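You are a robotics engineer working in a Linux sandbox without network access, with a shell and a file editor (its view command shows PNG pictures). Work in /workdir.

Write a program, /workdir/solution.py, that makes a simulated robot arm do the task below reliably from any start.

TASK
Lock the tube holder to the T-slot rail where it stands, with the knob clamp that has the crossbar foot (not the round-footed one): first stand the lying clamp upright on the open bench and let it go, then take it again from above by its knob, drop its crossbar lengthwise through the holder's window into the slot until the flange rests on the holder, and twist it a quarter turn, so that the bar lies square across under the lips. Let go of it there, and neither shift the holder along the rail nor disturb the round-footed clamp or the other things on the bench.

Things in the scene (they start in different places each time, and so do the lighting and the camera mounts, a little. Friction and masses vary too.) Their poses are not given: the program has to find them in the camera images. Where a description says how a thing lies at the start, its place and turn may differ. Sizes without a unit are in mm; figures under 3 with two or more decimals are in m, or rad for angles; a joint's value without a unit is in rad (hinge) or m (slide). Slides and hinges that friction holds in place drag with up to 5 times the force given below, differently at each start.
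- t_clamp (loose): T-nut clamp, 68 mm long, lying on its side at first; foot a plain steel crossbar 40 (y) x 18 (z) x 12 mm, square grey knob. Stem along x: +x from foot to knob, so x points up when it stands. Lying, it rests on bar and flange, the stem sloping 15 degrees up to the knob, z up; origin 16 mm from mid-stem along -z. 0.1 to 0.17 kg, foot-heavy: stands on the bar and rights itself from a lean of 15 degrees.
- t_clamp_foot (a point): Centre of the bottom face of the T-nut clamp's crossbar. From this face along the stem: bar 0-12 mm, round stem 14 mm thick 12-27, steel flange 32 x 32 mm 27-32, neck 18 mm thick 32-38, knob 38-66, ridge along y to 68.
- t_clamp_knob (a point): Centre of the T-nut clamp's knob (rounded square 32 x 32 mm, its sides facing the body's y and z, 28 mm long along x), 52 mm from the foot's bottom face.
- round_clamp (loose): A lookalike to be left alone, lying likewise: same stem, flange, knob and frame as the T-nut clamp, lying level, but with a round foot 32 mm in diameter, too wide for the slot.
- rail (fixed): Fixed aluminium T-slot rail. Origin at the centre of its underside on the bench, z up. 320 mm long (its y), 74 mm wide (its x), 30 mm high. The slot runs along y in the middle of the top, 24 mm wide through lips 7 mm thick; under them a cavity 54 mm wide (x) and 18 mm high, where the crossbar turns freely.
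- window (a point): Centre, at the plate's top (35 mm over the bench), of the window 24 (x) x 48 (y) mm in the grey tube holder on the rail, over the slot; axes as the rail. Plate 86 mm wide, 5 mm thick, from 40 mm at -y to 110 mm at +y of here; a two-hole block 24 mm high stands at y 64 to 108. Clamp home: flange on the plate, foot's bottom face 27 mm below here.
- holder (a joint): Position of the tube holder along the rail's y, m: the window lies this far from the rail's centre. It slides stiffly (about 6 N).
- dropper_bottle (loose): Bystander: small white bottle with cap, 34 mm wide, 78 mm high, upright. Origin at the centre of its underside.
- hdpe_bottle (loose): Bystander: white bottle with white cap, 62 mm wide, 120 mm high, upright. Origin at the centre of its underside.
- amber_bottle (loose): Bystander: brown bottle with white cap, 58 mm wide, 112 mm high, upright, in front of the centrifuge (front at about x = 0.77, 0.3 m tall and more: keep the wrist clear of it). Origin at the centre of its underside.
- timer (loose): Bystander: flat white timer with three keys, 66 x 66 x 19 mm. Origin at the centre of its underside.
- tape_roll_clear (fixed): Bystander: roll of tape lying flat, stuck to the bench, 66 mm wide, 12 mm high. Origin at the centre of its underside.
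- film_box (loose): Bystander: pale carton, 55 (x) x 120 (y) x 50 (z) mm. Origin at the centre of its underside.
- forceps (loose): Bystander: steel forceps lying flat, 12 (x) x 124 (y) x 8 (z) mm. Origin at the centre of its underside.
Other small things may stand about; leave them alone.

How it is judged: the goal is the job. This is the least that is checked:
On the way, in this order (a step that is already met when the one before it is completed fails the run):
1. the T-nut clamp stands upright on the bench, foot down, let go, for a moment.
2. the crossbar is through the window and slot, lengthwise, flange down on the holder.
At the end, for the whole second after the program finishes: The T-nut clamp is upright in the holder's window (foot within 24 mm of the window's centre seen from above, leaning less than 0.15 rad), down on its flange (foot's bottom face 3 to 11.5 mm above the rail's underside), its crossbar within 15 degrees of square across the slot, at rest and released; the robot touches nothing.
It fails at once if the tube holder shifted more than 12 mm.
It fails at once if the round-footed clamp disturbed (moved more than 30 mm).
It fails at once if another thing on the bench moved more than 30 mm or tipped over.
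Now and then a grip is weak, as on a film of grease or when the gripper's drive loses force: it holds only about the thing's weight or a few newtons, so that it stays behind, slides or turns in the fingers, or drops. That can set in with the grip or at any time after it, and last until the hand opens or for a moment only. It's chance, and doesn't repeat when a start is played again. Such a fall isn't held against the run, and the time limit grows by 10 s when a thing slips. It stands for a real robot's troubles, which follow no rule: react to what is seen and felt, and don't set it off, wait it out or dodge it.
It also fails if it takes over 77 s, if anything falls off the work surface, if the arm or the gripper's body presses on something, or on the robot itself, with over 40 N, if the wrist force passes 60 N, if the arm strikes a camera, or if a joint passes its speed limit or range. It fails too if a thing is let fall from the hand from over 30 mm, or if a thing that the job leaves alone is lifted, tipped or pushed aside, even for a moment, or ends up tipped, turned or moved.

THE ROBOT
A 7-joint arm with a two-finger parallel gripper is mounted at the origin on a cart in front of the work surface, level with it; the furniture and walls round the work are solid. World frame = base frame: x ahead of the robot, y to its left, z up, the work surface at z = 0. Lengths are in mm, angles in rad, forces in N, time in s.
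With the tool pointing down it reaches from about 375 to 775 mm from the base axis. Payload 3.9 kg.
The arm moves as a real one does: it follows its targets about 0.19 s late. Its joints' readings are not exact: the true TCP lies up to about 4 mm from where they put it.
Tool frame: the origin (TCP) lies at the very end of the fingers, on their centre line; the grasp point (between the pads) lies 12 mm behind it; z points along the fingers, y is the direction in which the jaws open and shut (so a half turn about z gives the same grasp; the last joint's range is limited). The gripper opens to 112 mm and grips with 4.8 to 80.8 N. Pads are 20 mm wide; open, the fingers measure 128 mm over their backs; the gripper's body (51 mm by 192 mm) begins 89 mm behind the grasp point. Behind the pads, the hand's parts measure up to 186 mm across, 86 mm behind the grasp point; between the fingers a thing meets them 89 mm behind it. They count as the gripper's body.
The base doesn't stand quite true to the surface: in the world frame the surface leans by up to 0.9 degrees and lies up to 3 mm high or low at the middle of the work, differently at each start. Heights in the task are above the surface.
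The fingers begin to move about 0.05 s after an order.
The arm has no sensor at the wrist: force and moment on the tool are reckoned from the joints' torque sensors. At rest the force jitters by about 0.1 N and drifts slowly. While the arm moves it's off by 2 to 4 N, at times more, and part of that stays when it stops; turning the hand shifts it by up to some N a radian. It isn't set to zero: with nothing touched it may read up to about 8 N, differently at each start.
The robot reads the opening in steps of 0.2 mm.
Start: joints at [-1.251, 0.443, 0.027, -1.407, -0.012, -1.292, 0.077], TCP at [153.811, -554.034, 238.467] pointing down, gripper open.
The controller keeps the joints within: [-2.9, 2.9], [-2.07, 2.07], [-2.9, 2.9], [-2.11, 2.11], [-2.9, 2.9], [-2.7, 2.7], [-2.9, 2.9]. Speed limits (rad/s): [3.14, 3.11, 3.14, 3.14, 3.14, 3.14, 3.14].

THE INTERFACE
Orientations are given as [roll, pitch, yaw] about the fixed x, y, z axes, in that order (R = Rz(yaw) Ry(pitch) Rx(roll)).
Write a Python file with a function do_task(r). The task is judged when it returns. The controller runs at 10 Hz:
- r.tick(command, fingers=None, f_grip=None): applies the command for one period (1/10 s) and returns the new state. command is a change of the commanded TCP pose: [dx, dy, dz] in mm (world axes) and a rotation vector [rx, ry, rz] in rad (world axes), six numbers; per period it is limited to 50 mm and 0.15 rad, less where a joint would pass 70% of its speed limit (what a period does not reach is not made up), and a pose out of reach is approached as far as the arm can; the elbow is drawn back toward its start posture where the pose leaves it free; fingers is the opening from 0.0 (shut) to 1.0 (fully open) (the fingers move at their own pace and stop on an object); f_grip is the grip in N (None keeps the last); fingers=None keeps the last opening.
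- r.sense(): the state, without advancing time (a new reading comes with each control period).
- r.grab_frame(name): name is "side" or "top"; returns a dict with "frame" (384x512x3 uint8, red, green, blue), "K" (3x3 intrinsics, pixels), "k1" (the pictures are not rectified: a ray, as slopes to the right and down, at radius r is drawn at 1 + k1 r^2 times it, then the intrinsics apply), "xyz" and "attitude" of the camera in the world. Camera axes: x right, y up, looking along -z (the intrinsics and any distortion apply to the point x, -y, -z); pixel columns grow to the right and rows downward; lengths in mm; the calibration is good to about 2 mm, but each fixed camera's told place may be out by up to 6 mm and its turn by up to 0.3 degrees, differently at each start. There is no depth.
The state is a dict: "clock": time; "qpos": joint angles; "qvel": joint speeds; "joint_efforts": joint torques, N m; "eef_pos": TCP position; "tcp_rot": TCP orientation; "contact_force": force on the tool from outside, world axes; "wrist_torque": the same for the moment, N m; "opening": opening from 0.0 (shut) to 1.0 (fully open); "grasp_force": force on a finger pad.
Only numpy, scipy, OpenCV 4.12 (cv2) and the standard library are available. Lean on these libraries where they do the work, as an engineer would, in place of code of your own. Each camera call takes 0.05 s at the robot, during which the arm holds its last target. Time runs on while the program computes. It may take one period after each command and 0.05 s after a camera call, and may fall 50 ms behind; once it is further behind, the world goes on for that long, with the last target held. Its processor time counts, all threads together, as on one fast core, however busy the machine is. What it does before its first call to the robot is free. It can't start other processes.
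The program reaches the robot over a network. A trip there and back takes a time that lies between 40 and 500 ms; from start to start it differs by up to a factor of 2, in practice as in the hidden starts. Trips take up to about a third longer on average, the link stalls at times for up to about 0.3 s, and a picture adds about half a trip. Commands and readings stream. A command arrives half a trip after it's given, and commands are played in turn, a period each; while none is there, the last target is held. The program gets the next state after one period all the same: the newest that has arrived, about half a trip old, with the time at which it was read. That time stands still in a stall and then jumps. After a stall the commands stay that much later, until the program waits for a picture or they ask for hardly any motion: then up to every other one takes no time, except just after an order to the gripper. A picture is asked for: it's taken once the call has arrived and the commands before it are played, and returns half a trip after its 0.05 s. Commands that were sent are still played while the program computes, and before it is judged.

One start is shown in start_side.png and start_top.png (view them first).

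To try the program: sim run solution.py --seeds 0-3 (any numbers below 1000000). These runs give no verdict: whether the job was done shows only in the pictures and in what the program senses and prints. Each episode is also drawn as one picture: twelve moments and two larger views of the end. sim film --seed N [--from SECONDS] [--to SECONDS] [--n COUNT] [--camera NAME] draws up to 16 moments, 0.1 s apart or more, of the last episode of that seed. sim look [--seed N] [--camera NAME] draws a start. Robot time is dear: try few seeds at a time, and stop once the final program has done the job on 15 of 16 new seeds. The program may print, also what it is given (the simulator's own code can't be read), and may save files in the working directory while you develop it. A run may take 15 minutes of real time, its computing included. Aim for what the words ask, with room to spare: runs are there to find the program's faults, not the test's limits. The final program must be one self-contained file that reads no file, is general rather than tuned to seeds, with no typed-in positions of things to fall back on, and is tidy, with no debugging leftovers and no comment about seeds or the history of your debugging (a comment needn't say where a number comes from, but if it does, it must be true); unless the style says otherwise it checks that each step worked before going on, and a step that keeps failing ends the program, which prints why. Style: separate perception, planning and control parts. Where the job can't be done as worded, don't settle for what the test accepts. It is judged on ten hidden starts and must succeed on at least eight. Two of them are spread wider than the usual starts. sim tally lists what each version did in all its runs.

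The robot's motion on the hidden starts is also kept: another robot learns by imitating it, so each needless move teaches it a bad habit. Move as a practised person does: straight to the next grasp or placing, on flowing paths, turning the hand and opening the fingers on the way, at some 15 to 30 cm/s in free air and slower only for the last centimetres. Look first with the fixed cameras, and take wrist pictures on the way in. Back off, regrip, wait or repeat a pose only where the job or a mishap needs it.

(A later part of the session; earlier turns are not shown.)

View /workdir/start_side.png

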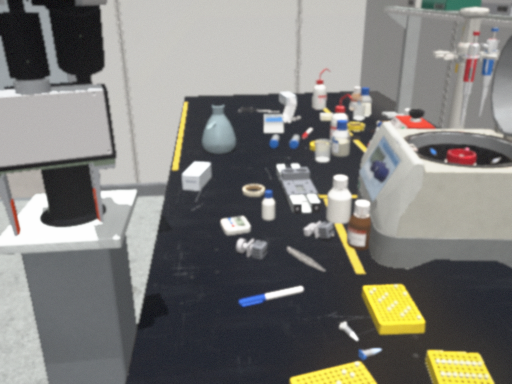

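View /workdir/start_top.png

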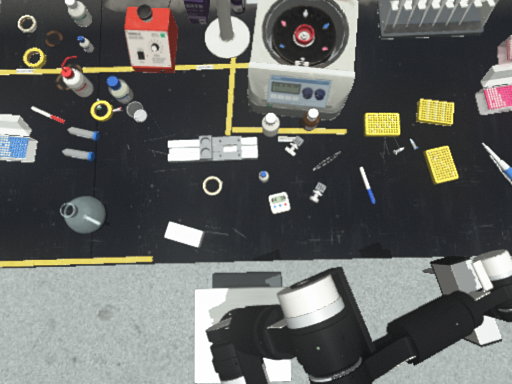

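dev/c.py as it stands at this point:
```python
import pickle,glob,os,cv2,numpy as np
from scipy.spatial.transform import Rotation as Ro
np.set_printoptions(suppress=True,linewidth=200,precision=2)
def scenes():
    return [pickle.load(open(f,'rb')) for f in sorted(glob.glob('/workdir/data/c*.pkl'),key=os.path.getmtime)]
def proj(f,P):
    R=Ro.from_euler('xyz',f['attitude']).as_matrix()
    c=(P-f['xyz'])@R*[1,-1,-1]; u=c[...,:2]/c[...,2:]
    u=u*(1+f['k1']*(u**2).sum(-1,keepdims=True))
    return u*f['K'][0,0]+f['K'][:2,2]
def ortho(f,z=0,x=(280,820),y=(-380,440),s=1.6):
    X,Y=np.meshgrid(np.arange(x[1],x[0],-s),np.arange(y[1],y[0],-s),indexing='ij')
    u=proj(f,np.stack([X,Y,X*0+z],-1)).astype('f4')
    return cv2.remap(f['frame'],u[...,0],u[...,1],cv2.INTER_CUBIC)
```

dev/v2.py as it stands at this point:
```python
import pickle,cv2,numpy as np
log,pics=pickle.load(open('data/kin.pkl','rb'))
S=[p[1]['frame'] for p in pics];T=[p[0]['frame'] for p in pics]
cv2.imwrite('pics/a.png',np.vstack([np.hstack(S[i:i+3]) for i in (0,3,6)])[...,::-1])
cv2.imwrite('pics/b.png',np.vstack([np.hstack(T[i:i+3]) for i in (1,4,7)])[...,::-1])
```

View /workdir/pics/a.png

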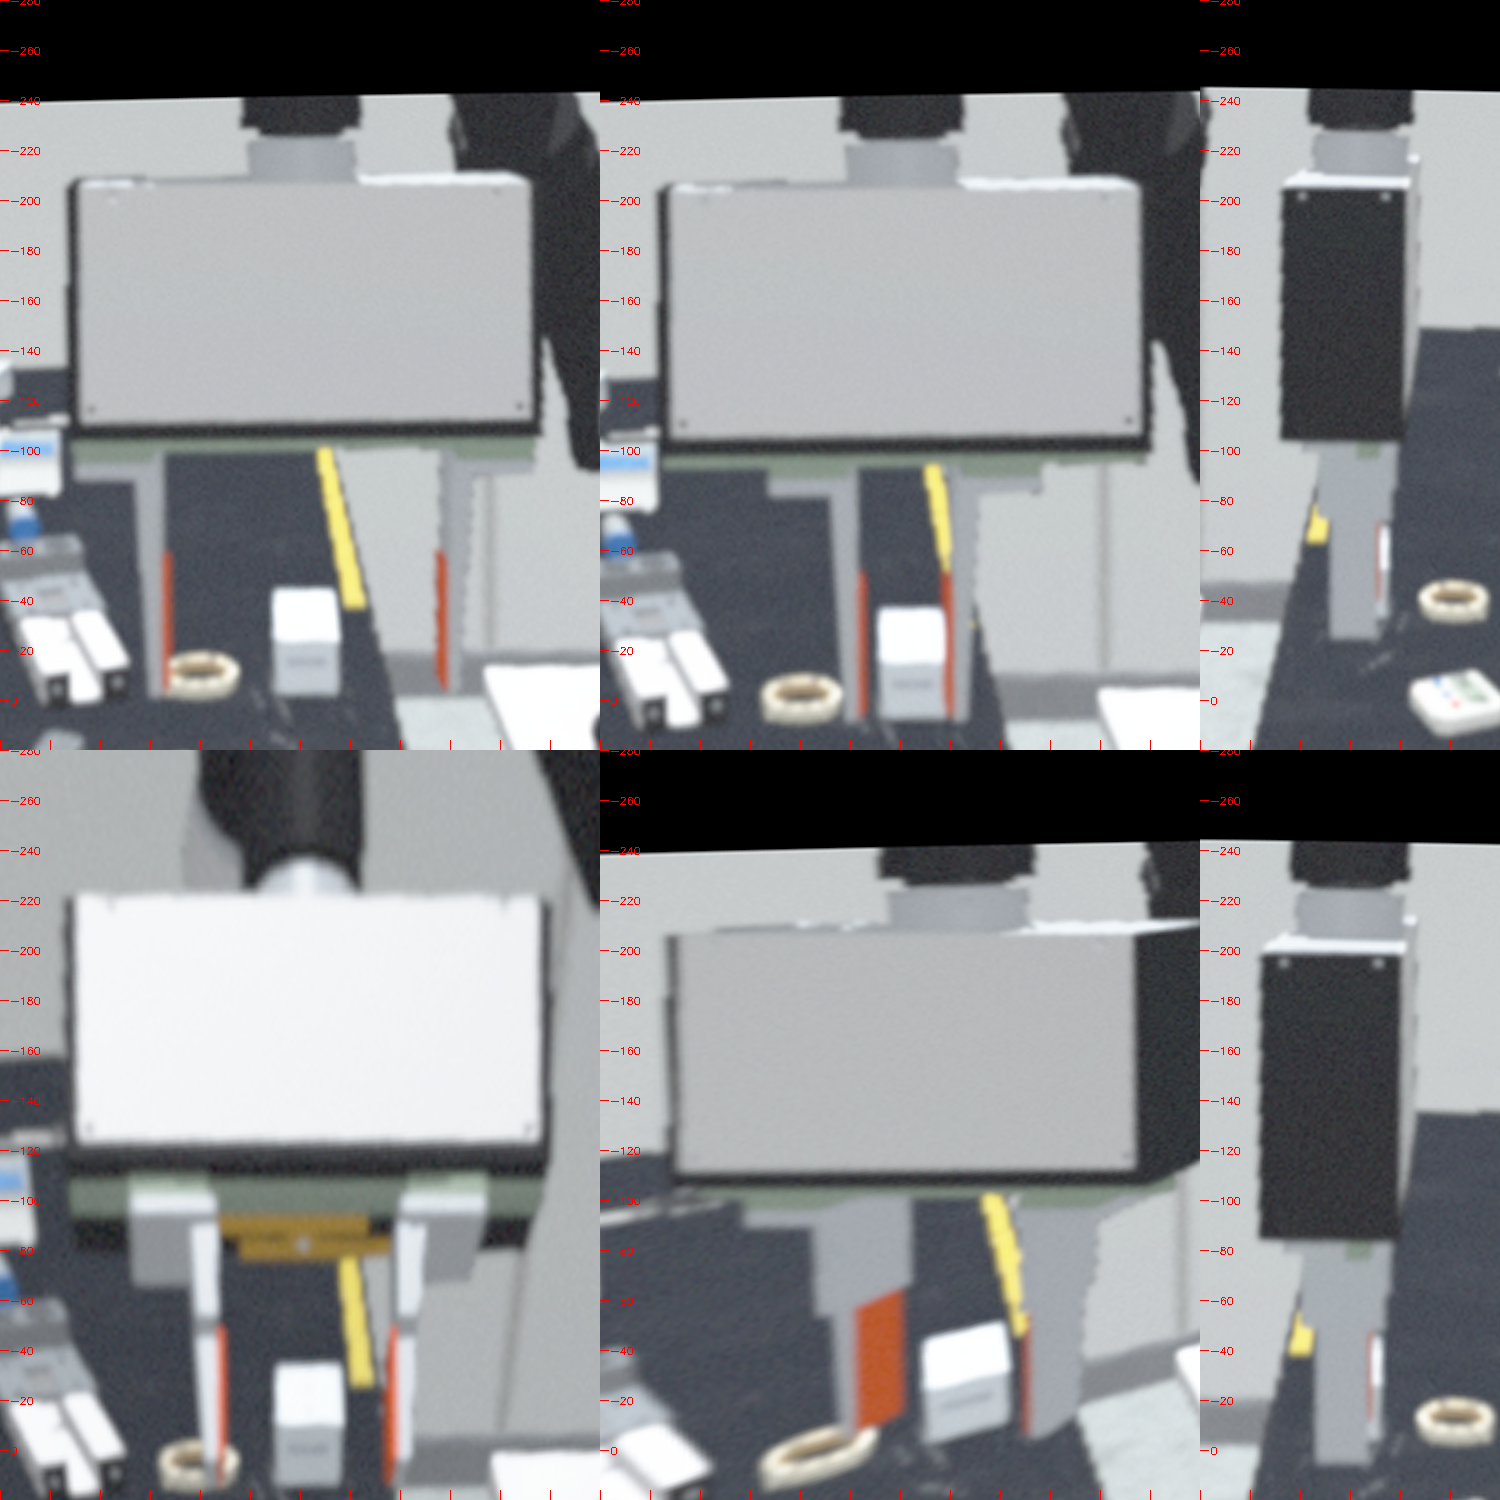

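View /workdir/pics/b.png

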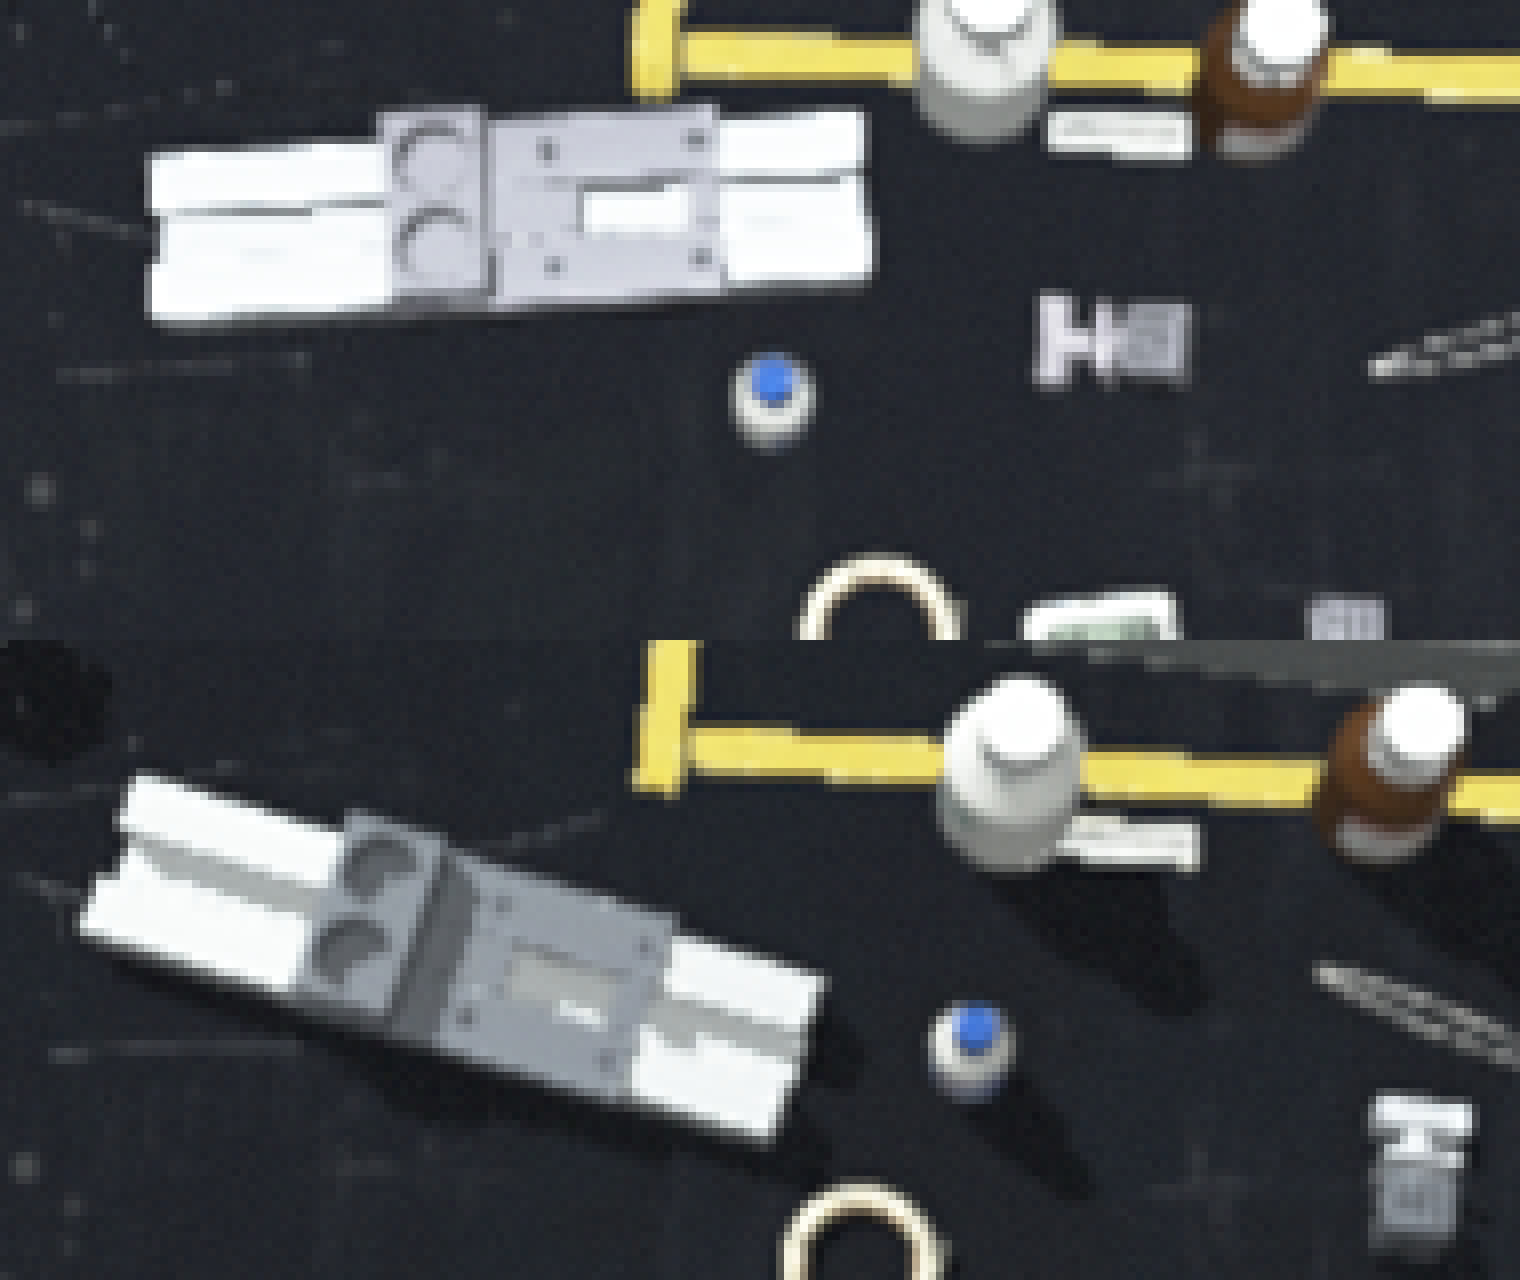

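```bash
cd /workdir; ls . dev data; sim tally; cat > dev/ns.py <<'E'
from c import *
log,pics=pickle.load(open('data/kin.pkl','rb'))
Q=np.array([s['qpos'] for c,s in log]);t=np.array([s['clock'] for c,s in log])
OFF=np.array([[0,0,0],[0,76.4,276.63],[0,0,0],[0,-68.71,465.62],[0,0,0],[0,-46.3,386.9],[0,0,0]])
AX=np.array([[0,0,1],[0,1,0],[0,0,1],[0,-1,0],[0,0,1],[0,-1,0],[0,0,1.]])
def jac(q):
    R=np.eye(3);p=np.zeros(3);o=[];a=[]
    for i in range(7):
        p=p+R@OFF[i];o.append(p);a.append(R@AX[i]);R=R@Ro.from_rotvec(AX[i]*q[i]).as_matrix()
    p=p+R[:,2]*351.41
    return p,R@np.diag([-1,-1,1]),np.vstack([np.cross(a,(p-o)/1000).T,np.array(a).T])
q0=np.array([-1.251, 0.443, 0.027, -1.407, -0.012, -1.292, 0.077])
def sim(W):
    q=q0.copy();out=[]
    for k,(c,s) in enumerate(log):
        Rt=Ro.from_euler('xyz',s['tcp_rot']).as_matrix()
        for it in range(2):
            p,R,J=jac(q);Ji=np.linalg.pinv(J)
            q=q+Ji@np.r_[(s['eef_pos']-p)/1000,Ro.from_matrix(Rt@R.T).as_rotvec()]+(it==0)*(np.eye(7)-Ji@J)@(W*(q0-q))
        out.append(q)
    return np.array(out)
for name,m in [('all',np.ones(7)),('q3',np.eye(7)[2]),('2-6',np.r_[0,1,1,1,1,1,0]),('2-7',np.r_[0,1,1,1,1,1,1]),('35',np.r_[0,0,1,0,1,0,0])]:
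    print(name,[(k,round(float(np.abs(sim(m*k)-Q)[:,2].mean()),3)) for k in (0,.003,.01,.03,.1,.3)])
print(np.c_[Q[::6,2],sim(np.zeros(7))[::6,2]].T)
E
python3 dev/ns.py
```

```text
.:
data
dev
pics
start_side.png
start_top.png

data:
c228.368.pkl
c228.936.pkl
c231.026.pkl
c237.872.pkl
c238.391.pkl
c238.644.pkl
c242.399.pkl
c244.010.pkl
c244.060.pkl
c249.543.pkl
c253.198.pkl
c254.173.pkl
c260.618.pkl
c261.973.pkl
c264.787.pkl
c273.656.pkl
c275.533.pkl
c278.269.pkl
kin.pkl

dev:
c.py
cap.py
fk.py
kin.py
v.py
v2.py
v3.py
v4.py
version 1, dev/cap.py: 18 runs, on seeds 0-17; peak wrist force 0 N, highest fall 0 mm, largest shift of a thing to be left alone 0 mm
version 2, dev/kin.py: 1 runs, on seeds 0; peak wrist force 1 N, highest fall 0 mm, largest shift of a thing to be left alone 0 mm
The program as it stands hasn't run.
all [(0, 0.056), (0.003, 0.062), (0.01, 0.076), (0.03, 0.102), (0.1, 0.133), (0.3, 0.16)]
q3 [(0, 0.056), (0.003, 0.05), (0.01, 0.043), (0.03, 0.044), (0.1, 0.084), (0.3, 0.158)]
2-6 [(0, 0.056), (0.003, 0.051), (0.01, 0.042), (0.03, 0.02), (0.1, 0.024), (0.3, 0.062)]
2-7 [(0, 0.056), (0.003, 0.053), (0.01, 0.073), (0.03, 0.14), (0.1, 0.209), (0.3, 0.238)]
35 [(0, 0.056), (0.003, 0.049), (0.01, 0.049), (0.03, 0.071), (0.1, 0.072), (0.3, 0.092)]
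[[ 0.03  0.05  0.13  0.15  0.16  0.2   0.33  0.38  0.3   0.19  0.17 -0.06 -0.64 -0.79 -0.49 -0.15  0.07  0.16  0.17  0.05 -0.14 -0.22 -0.19 -0.02  0.11  0.17  0.21  0.3   0.33  0.29  0.19  0.04
  -0.07]
 [ 0.03  0.05  0.12  0.13  0.14  0.18  0.33  0.4   0.38  0.27  0.26  0.03 -0.54 -0.69 -0.38 -0.08  0.1   0.16  0.13 -0.01 -0.19 -0.24 -0.19  0.    0.13  0.17  0.2   0.3   0.37  0.39  0.35  0.23
   0.11]]
```

```bash
cd /workdir; mkdir -p src; cat > src/1_geometry.py <<'E'
"""Lock the tube holder to the T-slot rail with the crossbar clamp.

Geometry    poses, the arm's kinematics and the shapes of the parts.
Perception  fits rendered shapes to the two fixed cameras, and ties the cameras
            to the arm by finding the hand in the pictures.
Planning    chooses grasps, a standing place and paths, clear of the other things
            and within the joint limits.
Control     streams the paths, feels for contact and checks every step.

Lengths are in mm, angles in rad, forces in N; poses are 4 x 4 matrices.
"""
from dataclasses import dataclass
from itertools import product

import cv2
import numpy as np
from scipy import ndimage
from scipy.optimize import least_squares
from scipy.spatial.transform import Rotation

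cv2.setNumThreads(1)


class StepFailed(Exception):
    """A step did not work; a fresh look at the clamp may save the job."""


class GiveUp(Exception):
    """The job cannot go on."""


# =============================================================================
# Geometry
# =============================================================================

X, Y, Z = np.eye(3)
QUARTER = np.pi / 2

JOINT_LIMITS = np.array([2.9, 2.07, 2.9, 2.11, 2.9, 2.7, 2.9])
JOINT_AXES = np.array([Z, Y, Z, -Y, Z, -Y, Z])
# Each joint's place on the link before it, fitted to the robot's own readings.
JOINT_PLACES = np.array([[0, 0, 0], [0, 76.4, 276.63], [0, 0, 0], [0, -68.71, 465.62],
                         [0, 0, 0], [0, -46.3, 386.9], [0, 0, 0]])
WRIST_TO_TCP = 351.41
FULL_OPENING = 112.0

# Clamp frame used here: origin under the foot, z up the stem, y along the crossbar.
KNOB_WIDTH = 32.0
KNOB_CENTRE = 52.0
CLAMP_LENGTH = 68.0
CLAMP_MIDDLE = 36.0
FLANGE_UNDERSIDE = 27.0
PLATE_TOP = 35.0


def unit(v):
    return v / np.linalg.norm(v, axis=-1, keepdims=True)


def wrap(angle, period=2 * np.pi):
    return (angle + period / 2) % period - period / 2


def shift(offset):
    """Translation(s) by the given vector(s)."""
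    offset = np.asarray(offset, float)
    pose = np.tile(np.eye(4), offset.shape[:-1] + (1, 1))
    pose[..., :3, 3] = offset
    return pose


def spin(rotvec):
    """Rotation(s) by the given rotation vector(s)."""
    rotvec = np.asarray(rotvec, float)
    pose = np.tile(np.eye(4), (rotvec.size // 3, 1, 1))
    pose[:, :3, :3] = Rotation.from_rotvec(rotvec.reshape(-1, 3)).as_matrix()
    return pose.reshape(rotvec.shape[:-1] + (4, 4))


def turn(axis, angle):
    return spin(np.multiply.outer(angle, axis))


def moved(pose, points):
    """Points given in a pose's frame, in the frame the pose is given in."""
    points = np.asarray(points, float)
    if points.ndim == 1:
        return pose[..., :3, :3] @ points + pose[..., :3, 3]
    return points @ np.swapaxes(pose[..., :3, :3], -1, -2) + pose[..., None, :3, 3]


def rotation_between(a, b):
    """World rotation vector(s) that turn pose(s) a into b."""
    return Rotation.from_matrix(b[..., :3, :3] @ np.swapaxes(a[..., :3, :3], -1, -2)).as_rotvec()


def heading(pose):
    """Turn of a pose about the vertical, read from its y axis."""
    return np.arctan2(-pose[..., 0, 1], pose[..., 1, 1])


def lean(pose):
    return np.arccos(np.clip(pose[2, 2], -1, 1))


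def arm_frames(q):
    """Frames of the seven joints and of the TCP, for one or many postures."""
    links = spin(q[..., None] * JOINT_AXES)
    links[..., :3, 3] = JOINT_PLACES
    frames = [links[..., 0, :, :]]
    for i in range(1, 7):
        frames.append(frames[-1] @ links[..., i, :, :])
    frames.append(frames[-1] @ (shift(WRIST_TO_TCP * Z) * [-1, -1, 1, 1]))
    return np.stack(frames, axis=-3)


def tool_pose(q):
    return arm_frames(q)[..., 7, :, :]


class Shape:
    """A solid made of convex prisms along z, each given as (outline, z range, grey level)."""

    def __init__(self, prisms):
        self.faces, self.greys, self.bounds = [], [], []
        corners, normals, owners = [], [], []
        for index, (outline, heights, grey) in enumerate(prisms):
            n, first = len(outline), len(corners)
            corners += [(x, y, z) for z in sorted(heights) for x, y in outline]
            self.bounds.append((np.min(corners[first:], 0), np.max(corners[first:], 0)))
            faces = [range(n), range(n, 2 * n)]
            faces += [(i, (i + 1) % n, (i + 1) % n + n, i + n) for i in range(n)]
            edges = np.roll(outline, -1, 0) - outline
            normals += [-Z, Z] + [(dy, -dx, 0) for dx, dy in edges]
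            self.faces += [np.array(face) + first for face in faces]
            self.greys += [grey] * len(faces)
            owners += [index] * len(faces)
        self.corners, self.normals = np.array(corners, float), unit(np.array(normals, float))
        self.owners, self.greys = np.array(owners), np.array(self.greys, float)
        self.anchors = self.corners[[face[0] for face in self.faces]]

    def facing(self, eye):
        """Indices of the faces turned toward the eye, from back to front."""
        low, high = np.moveaxis(np.array(self.bounds), 1, 0)
        above = (low[:, None] >= high[None] - 1e-6) & (eye > low[:, None])
        below = (high[:, None] <= low[None] + 1e-6) & (eye < high[:, None])
        nearer = (above | below).any(-1)
        hides = nearer & ~nearer.T
        rank = np.full(len(low), -1)
        for place in range(len(low)):
            rank[np.argmin(np.where(rank < 0, hides[:, rank < 0].sum(1), np.inf))] = place
        seen = np.flatnonzero(((eye - self.anchors) * self.normals).sum(1) > 0)
        return seen[np.argsort(rank[self.owners[seen]], kind="stable")]


def box(xs, ys, zs, grey):
    (x0, x1), (y0, y1) = sorted(xs), sorted(ys)
    return np.array([(x0, y0), (x1, y0), (x1, y1), (x0, y1)], float), zs, grey


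def rod(diameter, zs, grey, sides=8):
    angles = (np.arange(sides) + 0.5) * 2 * np.pi / sides
    return 0.51 * diameter * np.c_[np.cos(angles), np.sin(angles)], zs, grey


def clamp_shape(foot):
    knob = np.array([(16, -13), (16, 13), (13, 16), (-13, 16),
                     (-16, 13), (-16, -13), (-13, -16), (13, -16)], float)
    return Shape([foot, rod(14, (12, 27), 215), box((-16, 16), (-16, 16), (27, 32), 205),
                  rod(18, (32, 38), 150), (knob, (38, 66), 135)])


def hand_shape(opening):
    """The gripper in the tool frame."""
    prisms = [box((-25.5, 25.5), (-91, 91), (-209, -115), 245),
              box((-25.5, 25.5), (-96, 96), (-115, -109.5), 30),
              box((-12, 12), (-93, 93), (-109.5, -101), 130),
              rod(43, (-227, -209), 180)]
    for side in (-1, 1):
        pad = side * opening / 2
        prisms += [box((-25.5, 25.5), (side * 91, side * 96), (-209, -115), 30),
                   box((-16, 16), (pad + side * 3, pad + side * 37), (-101, -91), 180),
                   box((-15, 15), (pad + side * 3, pad + side * 12), (-91, -55), 180),
                   box((-10, 10), (pad + side * 3, pad + side * 9), (-55, 0), 180),
                   box((-10, 10), (pad, pad + side * 3), (-55, 0), 110)]
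    return Shape(prisms)


def fixture_shape(slide):
    """Rail and holder about the window's centre, which lies `slide` from the rail's centre."""
    along = (-160 - slide, 160 - slide)
    prisms = [box((-27, 27), along, (-35, -30), 250),
              box((-43, 43), (-40, -24), (-5, 0), 170),
              box((-43, 43), (24, 110), (-5, 0), 170),
              box((-41, 41), (64, 108), (0, 24), 165)]
    for side in (-1, 1):
        prisms += [box((side * 27, side * 37), along, (-35, -12), 255),
                   box((side * 12, side * 37), along, (-12, -5), 255),
                   box((side * 12, side * 43), (-24, 24), (-5, 0), 170)]
    return Shape(prisms)


T_CLAMP = clamp_shape(box((-9, 9), (-20, 20), (0, 12), 210))
ROUND_CLAMP = clamp_shape(rod(32, (0, 12), 210, sides=12))

# The ways a clamp rests, relative to the spot on the bench under its middle.
LYING = shift(17.7 * Z) @ turn(Y, QUARTER - np.arctan2(7, 27)) @ shift(-CLAMP_MIDDLE * Z)
LEVEL = shift(16.0 * Z) @ turn(Y, QUARTER) @ shift(-CLAMP_MIDDLE * Z)
ON_BAR_END = (shift(18.1 * Z) @ turn(Y, QUARTER + np.arctan2(4, 52)) @ turn(Z, QUARTER)
              @ shift(-CLAMP_MIDDLE * Z))
UPRIGHT = np.eye(4)


E
cat > src/2_vision.py <<'E'
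# =============================================================================
# Perception
# =============================================================================

CAMERAS = ("top", "side")


class Camera:
    """A camera as told, corrected by `error`: place (3), turn (3) and relative focal length."""

    def __init__(self, told, error):
        self.place = told["xyz"] + error[:3]
        turned = Rotation.from_euler("xyz", told["attitude"]) * Rotation.from_rotvec(error[3:6])
        self.axes = turned.as_matrix() * [1, -1, -1]
        self.focal = np.diag(told["K"])[:2] * (1 + error[6])
        self.centre, self.k1 = np.asarray(told["K"])[:2, 2], told["k1"]

    def project(self, points):
        local = (points - self.place) @ self.axes
        slopes = local[..., :2] / local[..., 2:]
        bulge = 1 + self.k1 * (slopes[..., :1] ** 2 + slopes[..., 1:] ** 2)
        return slopes * bulge * self.focal + self.centre

    def point_at(self, pixel, height):
        """The point at the given world height that is drawn at the pixel."""
        drawn = (pixel - self.centre) / self.focal
        ray = self.axes @ np.r_[drawn / (1 + self.k1 * drawn @ drawn), 1]
        return self.place + ray * (height - self.place[2]) / ray[2]


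class View:
    """One picture with its camera, and the mask of the pixels that the arm hides."""

    def __init__(self, name, colour, camera, q):
        self.name, self.colour, self.camera = name, colour, camera
        self.grey = cv2.transform(colour.astype(np.float32), np.full((1, 3), 1 / 3))
        self.hidden = np.zeros(self.grey.shape, np.uint8)
        frames = arm_frames(q)
        shoulder, elbow, wrist, tool = frames[[1, 3, 5, 7]]
        limbs = [(shoulder[:3, 3], elbow[:3, 3], 65),
                 (moved(elbow, -50 * Y), moved(elbow, 50 * Y), 85),
                 (moved(elbow, -45 * Y), wrist[:3, 3], 48),
                 (moved(wrist, -15 * Y), moved(wrist, 60 * Y), 46),
                 (wrist[:3, 3], moved(tool, -245 * Z), 30)]
        for start, end, radius in limbs:
            centres = np.linspace(start, end, 16)
            sizes = radius * camera.focal[0] / ((centres - camera.place) @ camera.axes[:, 2])
            for (u, v), size in zip(camera.project(centres), sizes):
                cv2.circle(self.hidden, (round(u), round(v)), round(abs(size)), 1, -1)

    def hide(self, shape, pose):
        pixels = np.round(self.camera.project(moved(pose, shape.corners))).astype(np.int32)
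        for face in shape.faces:
            cv2.fillConvexPoly(self.hidden, pixels[face], 1)


class Patch:
    """The part of a view around one shape, to be compared with renderings of that shape.

    Faces of one material and direction share a grey level, which is estimated from the
    picture, so the lighting need not be known.
    """

    OVERSAMPLING = 4
    BLUR = {"top": 0.5, "side": 0.7}
    OUTLIER = 14.0

    def __init__(self, view, shape, pose, margin=5):
        self.view = view
        pixels = view.camera.project(moved(pose, shape.corners))
        limit = np.array(view.grey.shape[::-1])
        self.corner = np.clip(np.floor(pixels.min(0)).astype(int) - margin, 0, limit - 4)
        end = np.clip(np.ceil(pixels.max(0)).astype(int) + margin + 1, self.corner + 4, limit)
        self.area = np.s_[self.corner[1]:end[1], self.corner[0]:end[0]]
        self.grey = view.grey[self.area]
        self.usable = (view.hidden[self.area] == 0).astype(np.float32)
        self.faces = shape.facing(moved(np.linalg.inv(pose), view.camera.place))
        looks = np.c_[shape.greys, shape.normals.round(2)][self.faces]
        kinds, labels = np.unique(looks, axis=0, return_inverse=True)
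        self.labels = (labels.ravel() + 1).tolist()
        upward = np.clip(kinds[:, 1:] @ pose[2, :3], 0, 1)
        self.expected = np.r_[np.percentile(self.grey, 20), kinds[:, 0] * (0.6 + 0.4 * upward)]
        self.levels = self.expected.astype(np.float32)
        cells = np.arange(self.grey.size).reshape(self.grey.shape) * len(self.levels)
        self.cells = cells.repeat(self.OVERSAMPLING, 0).repeat(self.OVERSAMPLING, 1)

    def coverage(self, shape, pose, offset=(0, 0)):
        """Share of each pixel taken by the background and by each kind of face."""
        pixels = self.view.camera.project(moved(pose, shape.corners)) + offset - self.corner
        fine = np.round(((pixels + 0.5) * self.OVERSAMPLING - 0.5) * 16).astype(np.int32)
        canvas = np.zeros(self.cells.shape, np.uint8)
        for face, label in zip(self.faces, self.labels):
            cv2.fillConvexPoly(canvas, fine[shape.faces[face]], label, cv2.LINE_8, 4)
        counts = np.bincount((self.cells + canvas).ravel(),
                             minlength=self.grey.size * len(self.levels))
        shares = counts.astype(np.float32).reshape(*self.grey.shape, -1) / self.OVERSAMPLING ** 2
        return cv2.GaussianBlur(shares, (3, 3), self.BLUR[self.view.name])

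    def weights(self, residual):
        return self.usable / (1 + (residual / self.OUTLIER) ** 2)

    def paint(self, coverage, local):
        """Grey levels that best explain the picture; with `local`, large regions may vary."""
        design = coverage.reshape(-1, len(self.levels))
        pull = 0.05
        weights = self.usable * (1 - 0.98 * coverage[..., 0] * (self.grey > self.levels[0] + 25))
        for _ in range(2):
            weighted = design.T * weights.ravel()
            self.levels = np.linalg.solve(
                weighted @ design + pull * np.eye(len(self.levels)),
                weighted @ self.grey.ravel() + pull * self.expected).astype(np.float32)
            residual = self.grey - coverage @ self.levels
            weights = self.weights(residual)
        paint = np.tile(self.levels, (*self.grey.shape, 1))
        if local:
            pure = (coverage > 0.995) * self.usable[..., None]
            for kind in np.flatnonzero(pure.sum((0, 1)) > 80):
                inner = cv2.erode(pure[..., kind], cv2.getStructuringElement(cv2.MORPH_CROSS, (3, 3)))
                paint[..., kind] += (cv2.GaussianBlur(inner * residual, (0, 0), 1.5)
                                     / (cv2.GaussianBlur(inner, (0, 0), 1.5) + 1e-3))
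        return paint

    def misfit(self, coverage, residual):
        """Mean robust error over the shape and its rim."""
        near = cv2.dilate((coverage[..., 0] < 0.9).astype(np.uint8), np.ones((5, 5))) * self.usable
        return float((near * np.log1p((residual / self.OUTLIER) ** 2)).sum() / (near.sum() + 1e-3))

    def seen_share(self, coverage):
        solid = 1 - coverage[..., 0]
        return float((solid * self.usable).sum() / (solid.sum() + 1e-3))


@dataclass
class Fit:
    values: np.ndarray
    spread: np.ndarray
    misfit: float
    pose: np.ndarray
    offsets: np.ndarray


def fit_shape(views, model, start, steps, priors, slack=1e-3, rounds=(3, 3)):
    """Fit model(values) -> (shape, pose) to the views by robust Gauss-Newton steps.

    `steps` are changes of the values that move the image by about half a pixel, `priors`
    how far the values may stray. Each picture may also be offset, by about `slack` pixels.
    `rounds` counts the steps against a plain background, then against a varying one.
    """
    n = len(start)
    slacks = np.repeat(np.broadcast_to(slack, len(views)), 2)
    first = np.r_[start, np.zeros(len(slacks))]
    strides = np.r_[steps, np.full(len(slacks), 0.5)]
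    stiffness = np.diag(np.r_[priors, slacks] ** -2.0)
    patches = [Patch(view, *model(first[:n])) for view in views]
    state, noise = first.copy(), 20.0
    for local in [False] * rounds[0] + [True] * rounds[1]:
        normal, gradient, misfits = stiffness.copy(), stiffness @ (first - state), []
        placed = model(state[:n])
        nudged = [(model(state[:n] + d), model(state[:n] - d)) for d in np.diag(strides[:n])]
        for i, patch in enumerate(patches):
            own = [n + 2 * i, n + 2 * i + 1]
            coverage = patch.coverage(*placed, state[own])
            paint = patch.paint(coverage, local)
            residual = patch.grey - np.einsum("ijk,ijk->ij", coverage, paint)
            changes = [(patch.coverage(*more, state[own]) - patch.coverage(*less, state[own]))
                       / np.float32(2 * step) for (more, less), step in zip(nudged, steps)]
            changes += [cv2.Sobel(coverage, -1, dx, 1 - dx, ksize=1, scale=-0.5) for dx in (1, 0)]
            jacobian = np.array([np.einsum("ijk,ijk->ij", c, paint).ravel() for c in changes])
            weighted = jacobian * patch.weights(residual / (1 if local else 3)).ravel() / noise ** 2
            used = list(range(n)) + own
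            normal[np.ix_(used, used)] += weighted @ jacobian.T
            gradient[used] += weighted @ residual.ravel()
            misfits.append(patch.misfit(coverage, residual))
        change = np.linalg.solve(normal, gradient)
        state += change / max(1.0, np.abs(change / strides).max() / 3)
    return Fit(state[:n], np.sqrt(np.diag(np.linalg.inv(normal))), float(np.mean(misfits)),
               model(state[:n])[1], state[n:].reshape(-1, 2))


def match_template(view, shape, pose, area):
    """Correlation, over an area of the view, with the shape's image, indexed by its origin."""
    patch = Patch(view, shape, pose, margin=2)
    coverage = patch.coverage(shape, pose)
    patch.levels[0] = np.median(view.grey[area])
    near = cv2.dilate((coverage[..., 0] < 0.7).astype(np.float32), np.ones((5, 5)))
    template = coverage @ patch.levels
    template = near * (template - (template * near).sum() / near.sum())
    return template, near, patch.corner


E
cat > dev/build.sh <<'E'
cd /workdir; cat src/*.py > solution.py
E
sh dev/build.sh
cat > dev/h.py <<'E'
import sys;sys.path.insert(0,'/workdir')
from c import *
import solution as S, time
from solution import *
log,pics=pickle.load(open('data/kin.pkl','rb'))
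tiles=[]
for a,b,s in pics:
    for n,f in zip(CAMERAS,(a,b)):
        v=View(n,f['frame'],Camera(f,np.zeros(7)),s['qpos']);T=tool_pose(s['qpos']);sh=hand_shape(s['opening']*112)
        t=time.time()
        F=fit_shape([v],lambda x:(sh,T),[],[],[],slack=5,rounds=(5,4));t=time.time()-t
        p=Patch(v,sh,T);c=p.coverage(sh,T,F.offsets[0]);m=(c*p.paint(c,True)).sum(-1)
        print(n,F.offsets,F.spread,round(F.misfit,2),round(p.seen_share(c),2),round(t,3))
        im=np.hstack([p.grey*(.5+.5*p.usable)+40*(1-p.usable),m,128+2*(p.grey-m)*p.usable]).clip(0,255).astype('u1')
        k=min(780/im.shape[1],200/im.shape[0]);im=cv2.resize(im,None,fx=k,fy=k,interpolation=0);o=np.zeros((200,780),'u1');o[:im.shape[0],:im.shape[1]]=im;tiles.append(o)
cv2.imwrite('pics/a.png',np.vstack([np.hstack(tiles[i:i+2]) for i in range(0,20,2)]))
E
export OPENBLAS_NUM_THREADS=1; python3 dev/h.py
```

View /workdir/pics/a.png

```text
top [[1.16 0.75]] [0.07 0.06] 0.27 0.66 0.021
side [[-1.6  -0.28]] [0.03 0.03] 0.29 0.93 0.103
top [[ 0.75 -0.03]] [0.07 0.06] 0.37 0.7 0.012
side [[-1.11 -0.04]] [0.03 0.03] 0.32 0.94 0.085
top [[ 0.97 -0.13]] [0.07 0.05] 0.32 0.98 0.008
side [[-1.46  1.92]] [0.03 0.05] 0.49 0.97 0.03
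top [[ 1.29 -0.01]] [0.06 0.05] 0.3 0.88 0.014
side [[-1.19  0.9 ]] [0.03 0.03] 0.32 0.96 0.087
top [[0.02 0.03]] [0.03 0.02] 0.45 0.9 0.016
side [[-1.83  1.39]] [0.02 0.02] 0.4 0.96 0.048
top [[ 0.82 -0.18]] [0.03 0.02] 0.41 0.94 0.016
side [[-0.6   1.15]] [0.03 0.04] 0.33 0.94 0.023
top [[ 0.57 -1.19]] [0.03 0.03] 0.4 0.92 0.014
side [[-0.3   0.74]] [0.03 0.03] 0.31 0.97 0.023
top [[ 0.89 -0.97]] [0.03 0.02] 0.43 0.94 0.016
side [[-0.56  0.98]] [0.03 0.04] 0.29 0.94 0.017
top [[ 0.72 -2.  ]] [0.06 0.06] 0.52 0.27 0.011
side [[-0.32  1.29]] [0.04 0.04] 0.44 0.98 0.011
top [[ 1.59 -0.19]] [0.06 0.09] 0.42 0.15 0.011
side [[-0.13  0.44]] [0.04 0.04] 0.38 0.99 0.015
```

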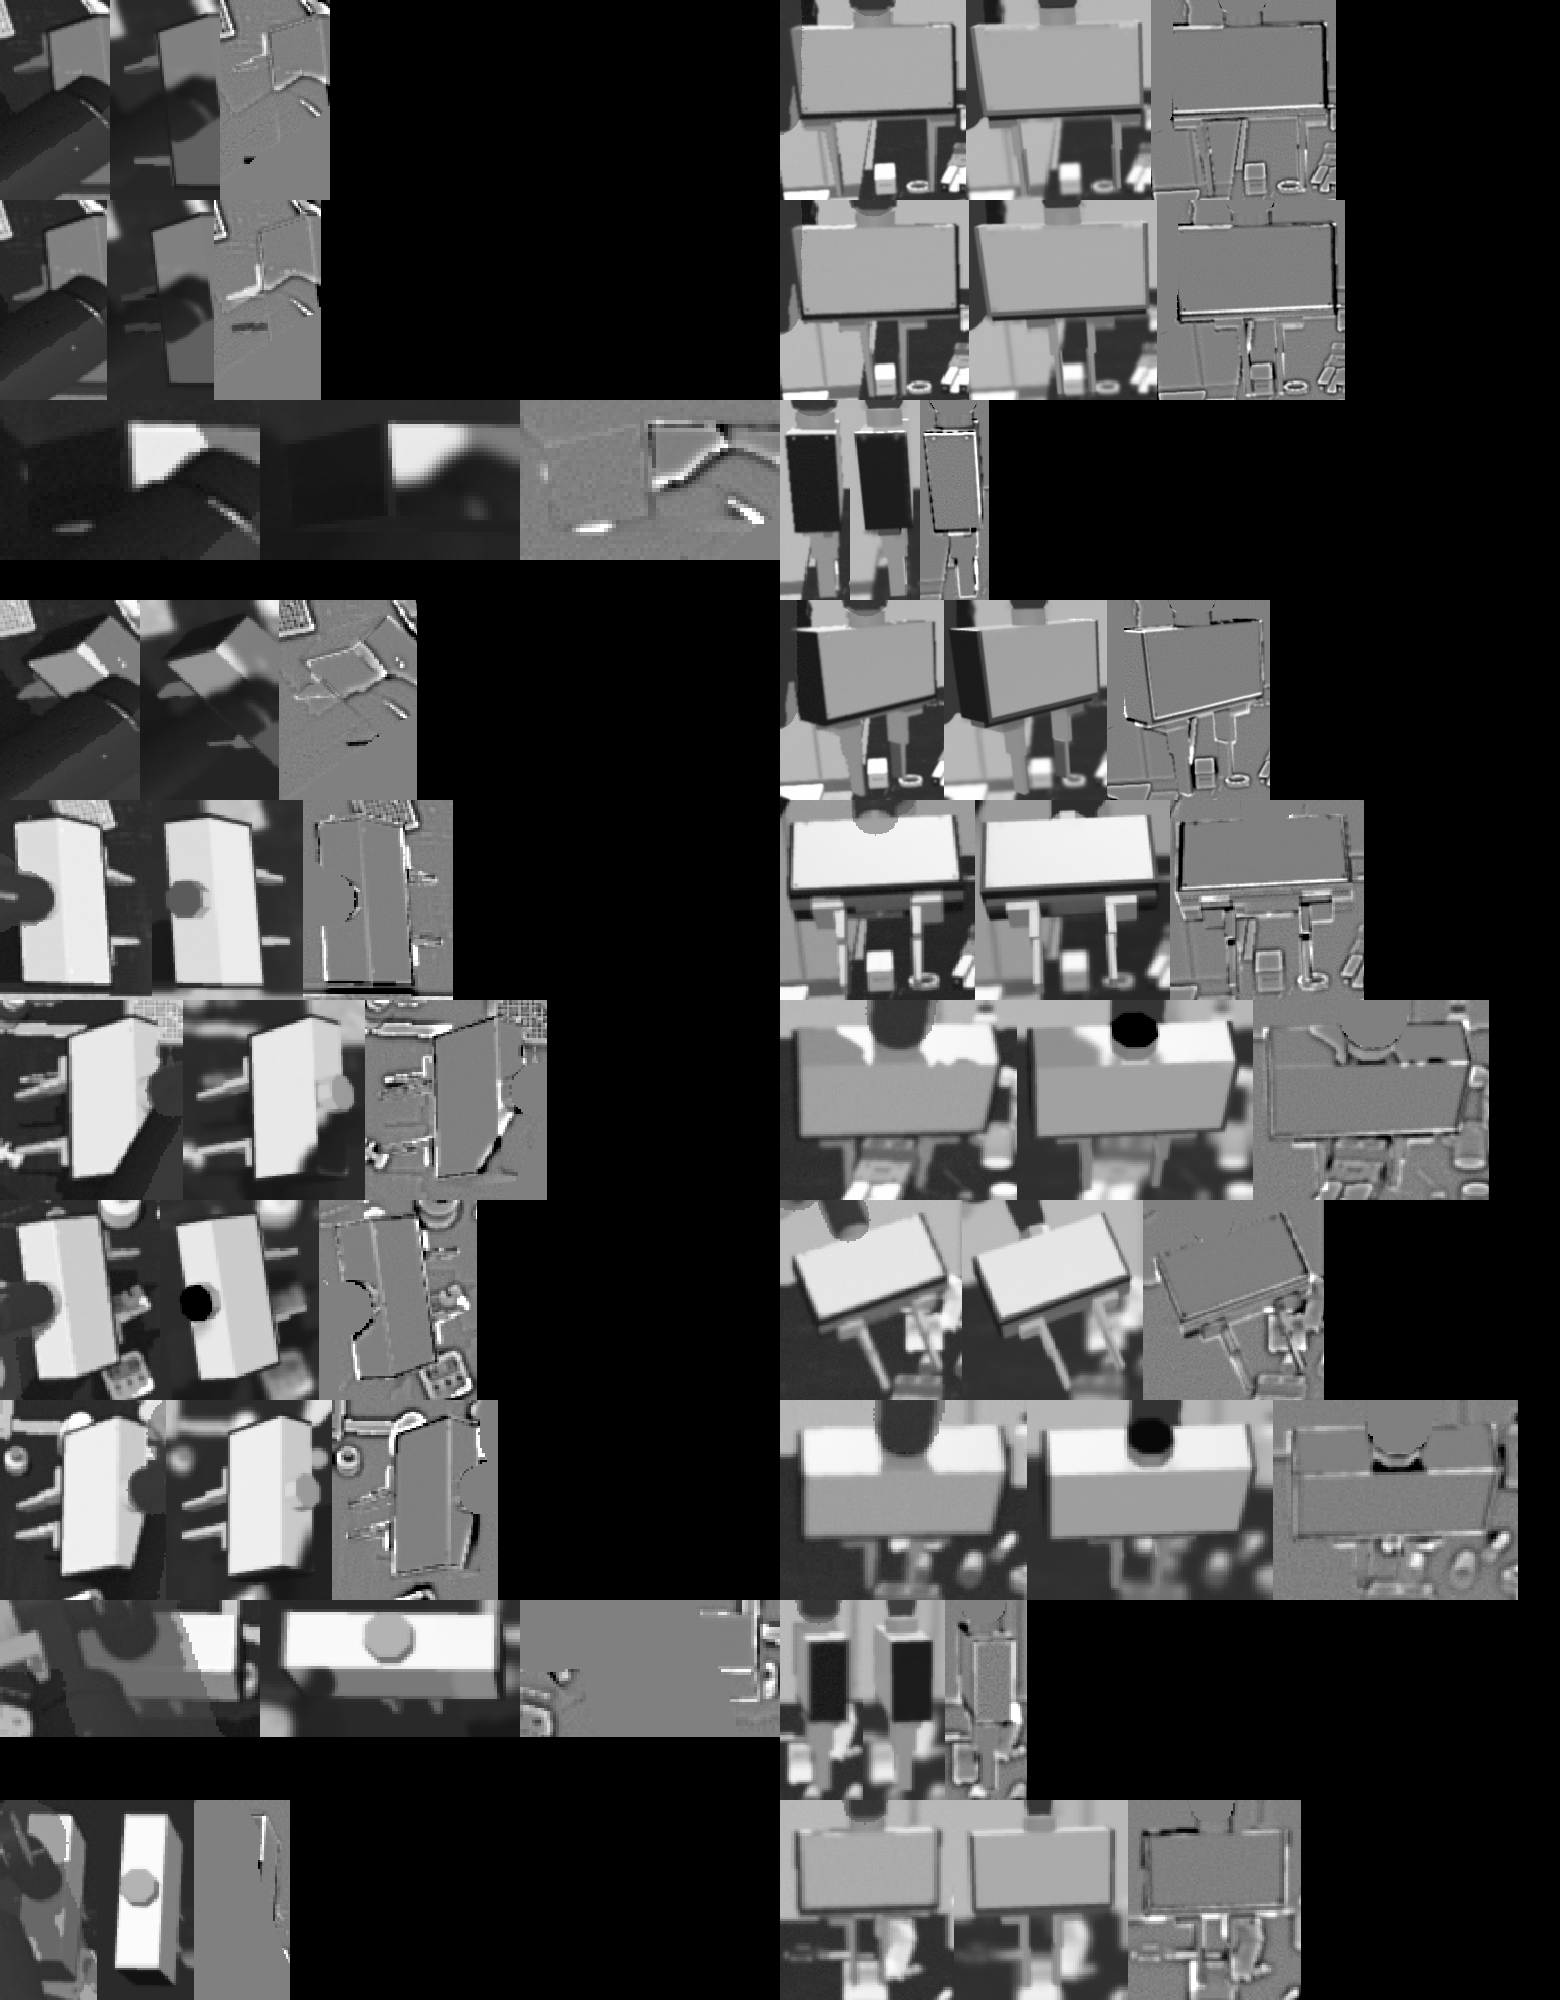

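```bash
cd /workdir; sed -i 's/OVERSAMPLING = 4/OVERSAMPLING = 8/' src/2_vision.py; sh dev/build.sh
cat > dev/h2.py <<'E'
import sys;sys.path.insert(0,'/workdir')
from c import *
import solution as S, time
from solution import *
log,pics=pickle.load(open('data/kin.pkl','rb'))
names='hx py top pb rb ey gx gb cx cw cb fx fw fz tw tip'.split()
d0=np.array([25.5,91,-209,-115,-109.5,96,12,-101,16,37,-91,15,12,-55,9,0.])
def hs(o,d):
    hx,py,top,pb,rb,ey,gx,gb,cx,cw,cb,fx,fw,fz,tw,tip=d
    P=[box((-hx,hx),(-py,py),(top,pb),245),box((-hx,hx),(-ey,ey),(pb,rb),30),box((-gx,gx),(-93,93),(rb,gb),130),rod(43,(-227,top),180)]
    for s in(-1,1):
        p=s*o/2
        P+=[box((-hx,hx),(s*py,s*ey),(top,pb),30),box((-cx,cx),(p+s*3,p+s*cw),(gb,cb),180),box((-fx,fx),(p+s*3,p+s*fw),(cb,fz),180),box((-10,10),(p+s*3,p+s*tw),(fz,tip),180),box((-10,10),(p,p+s*3),(fz,tip),110)]
    return Shape(P)
V=[]
for k,(a,b,s) in enumerate(pics):
    for n,f in zip(CAMERAS,(a,b)):
        if n=='top' and k not in(4,5,6,7):continue
        V.append([View(n,f['frame'],Camera(f,np.zeros(7)),s['qpos']),tool_pose(s['qpos']),s['opening']*112])
d=d0.copy()
def cost(d,V):
    c=0
    for v,T,o in V:
        sh=hs(o,d);p=Patch(v,hs(o,d0),T);cv=p.coverage(sh,T);p.paint(cv,False);r=p.grey-(cv*p.paint(cv,True)).sum(-1);c+=(np.log1p((r/14)**2)*p.usable).sum()
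    return c
for it in range(4):
    for e in V:
        v,T,o=e;sh=hs(o,d)
        F=fit_shape([v],lambda x:(sh,shift(x[:3])@T@shift(-130*Z)@spin(x[3:])@shift(130*Z)),np.zeros(6),[1]*3+[.01]*3,[5]*3+[.005]*3,rounds=(2*(it==0),4));e[1]=F.pose
    for i in range(len(d)):
        e=np.eye(len(d))[i]*.7;c=[cost(d+k*e,V) for k in(-1,0,1)];cur=c[0]+c[2]-2*c[1]
        d+=e*np.clip((c[0]-c[2])/2/max(cur,1e-3),-2,2)
    print(dict(zip(names,d.round(1).tolist())),cost(d,V))
for n in CAMERAS:
    for b in(.3,.4,.5,.6,.7,.8,.9,1.1):
        Patch.BLUR[n]=b;print(n,b,cost(d,[e for e in V if e[0].name==n]))
T=[]
for a,b,s in pics[1:]:
    v=View('top',a['frame'],Camera(a,np.zeros(7)),s['qpos']);im=(255*(a['frame']/255.)**.5).astype('u1')
    cv2.drawContours(im,cv2.findContours(v.hidden,cv2.RETR_LIST,1)[0],-1,(255,0,0),1)
    for p in v.camera.project(arm_frames(s['qpos'])[[1,3,5],:3,3]):cv2.circle(im,(int(p[0]),int(p[1])),2,(0,255,0),-1)
    T.append(im)
cv2.imwrite('pics/a.png',np.vstack([np.hstack(T[i:i+3]) for i in (0,3,6)])[...,::-1])
E
export OPENBLAS_NUM_THREADS=1; python3 dev/h2.py
```

View /workdir/pics/a.png

```text
{'hx': 25.3, 'py': 90.7, 'top': -209.7, 'pb': -113.6, 'rb': -109.5, 'ey': 96.2, 'gx': 10.6, 'gb': -101.2, 'cx': 17.4, 'cw': 37.0, 'cb': -91.4, 'fx': 16.4, 'fw': 12.1, 'fz': -53.6, 'tw': 9.3, 'tip': -0.4} 50840.266
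{'hx': 25.2, 'py': 90.8, 'top': -210.0, 'pb': -113.1, 'rb': -109.7, 'ey': 96.1, 'gx': 10.5, 'gb': -101.7, 'cx': 18.2, 'cw': 37.3, 'cb': -90.3, 'fx': 16.2, 'fw': 12.2, 'fz': -52.2, 'tw': 9.4, 'tip': 1.0} 47663.57
{'hx': 25.1, 'py': 90.9, 'top': -210.1, 'pb': -112.9, 'rb': -109.4, 'ey': 96.0, 'gx': 10.1, 'gb': -102.4, 'cx': 19.6, 'cw': 37.1, 'cb': -88.9, 'fx': 16.1, 'fw': 12.1, 'fz': -51.1, 'tw': 9.4, 'tip': 1.1} 44831.773
{'hx': 25.0, 'py': 90.9, 'top': -210.1, 'pb': -112.9, 'rb': -109.1, 'ey': 95.9, 'gx': 11.5, 'gb': -103.8, 'cx': 20.1, 'cw': 36.9, 'cb': -88.8, 'fx': 16.2, 'fw': 12.1, 'fz': -50.8, 'tw': 9.5, 'tip': 1.3} 43677.727
top 0.3 8428.547
top 0.4 8528.842
top 0.5 8118.462
top 0.6 7984.5796
top 0.7 8084.4365
top 0.8 8274.947
top 0.9 8440.523
top 1.1 8708.836
side 0.3 37577.914
side 0.4 40712.98
side 0.5 38593.03
side 0.6 36691.1
side 0.7 35559.266
side 0.8 35019.02
side 0.9 34726.7
side 1.1 34578.965
```

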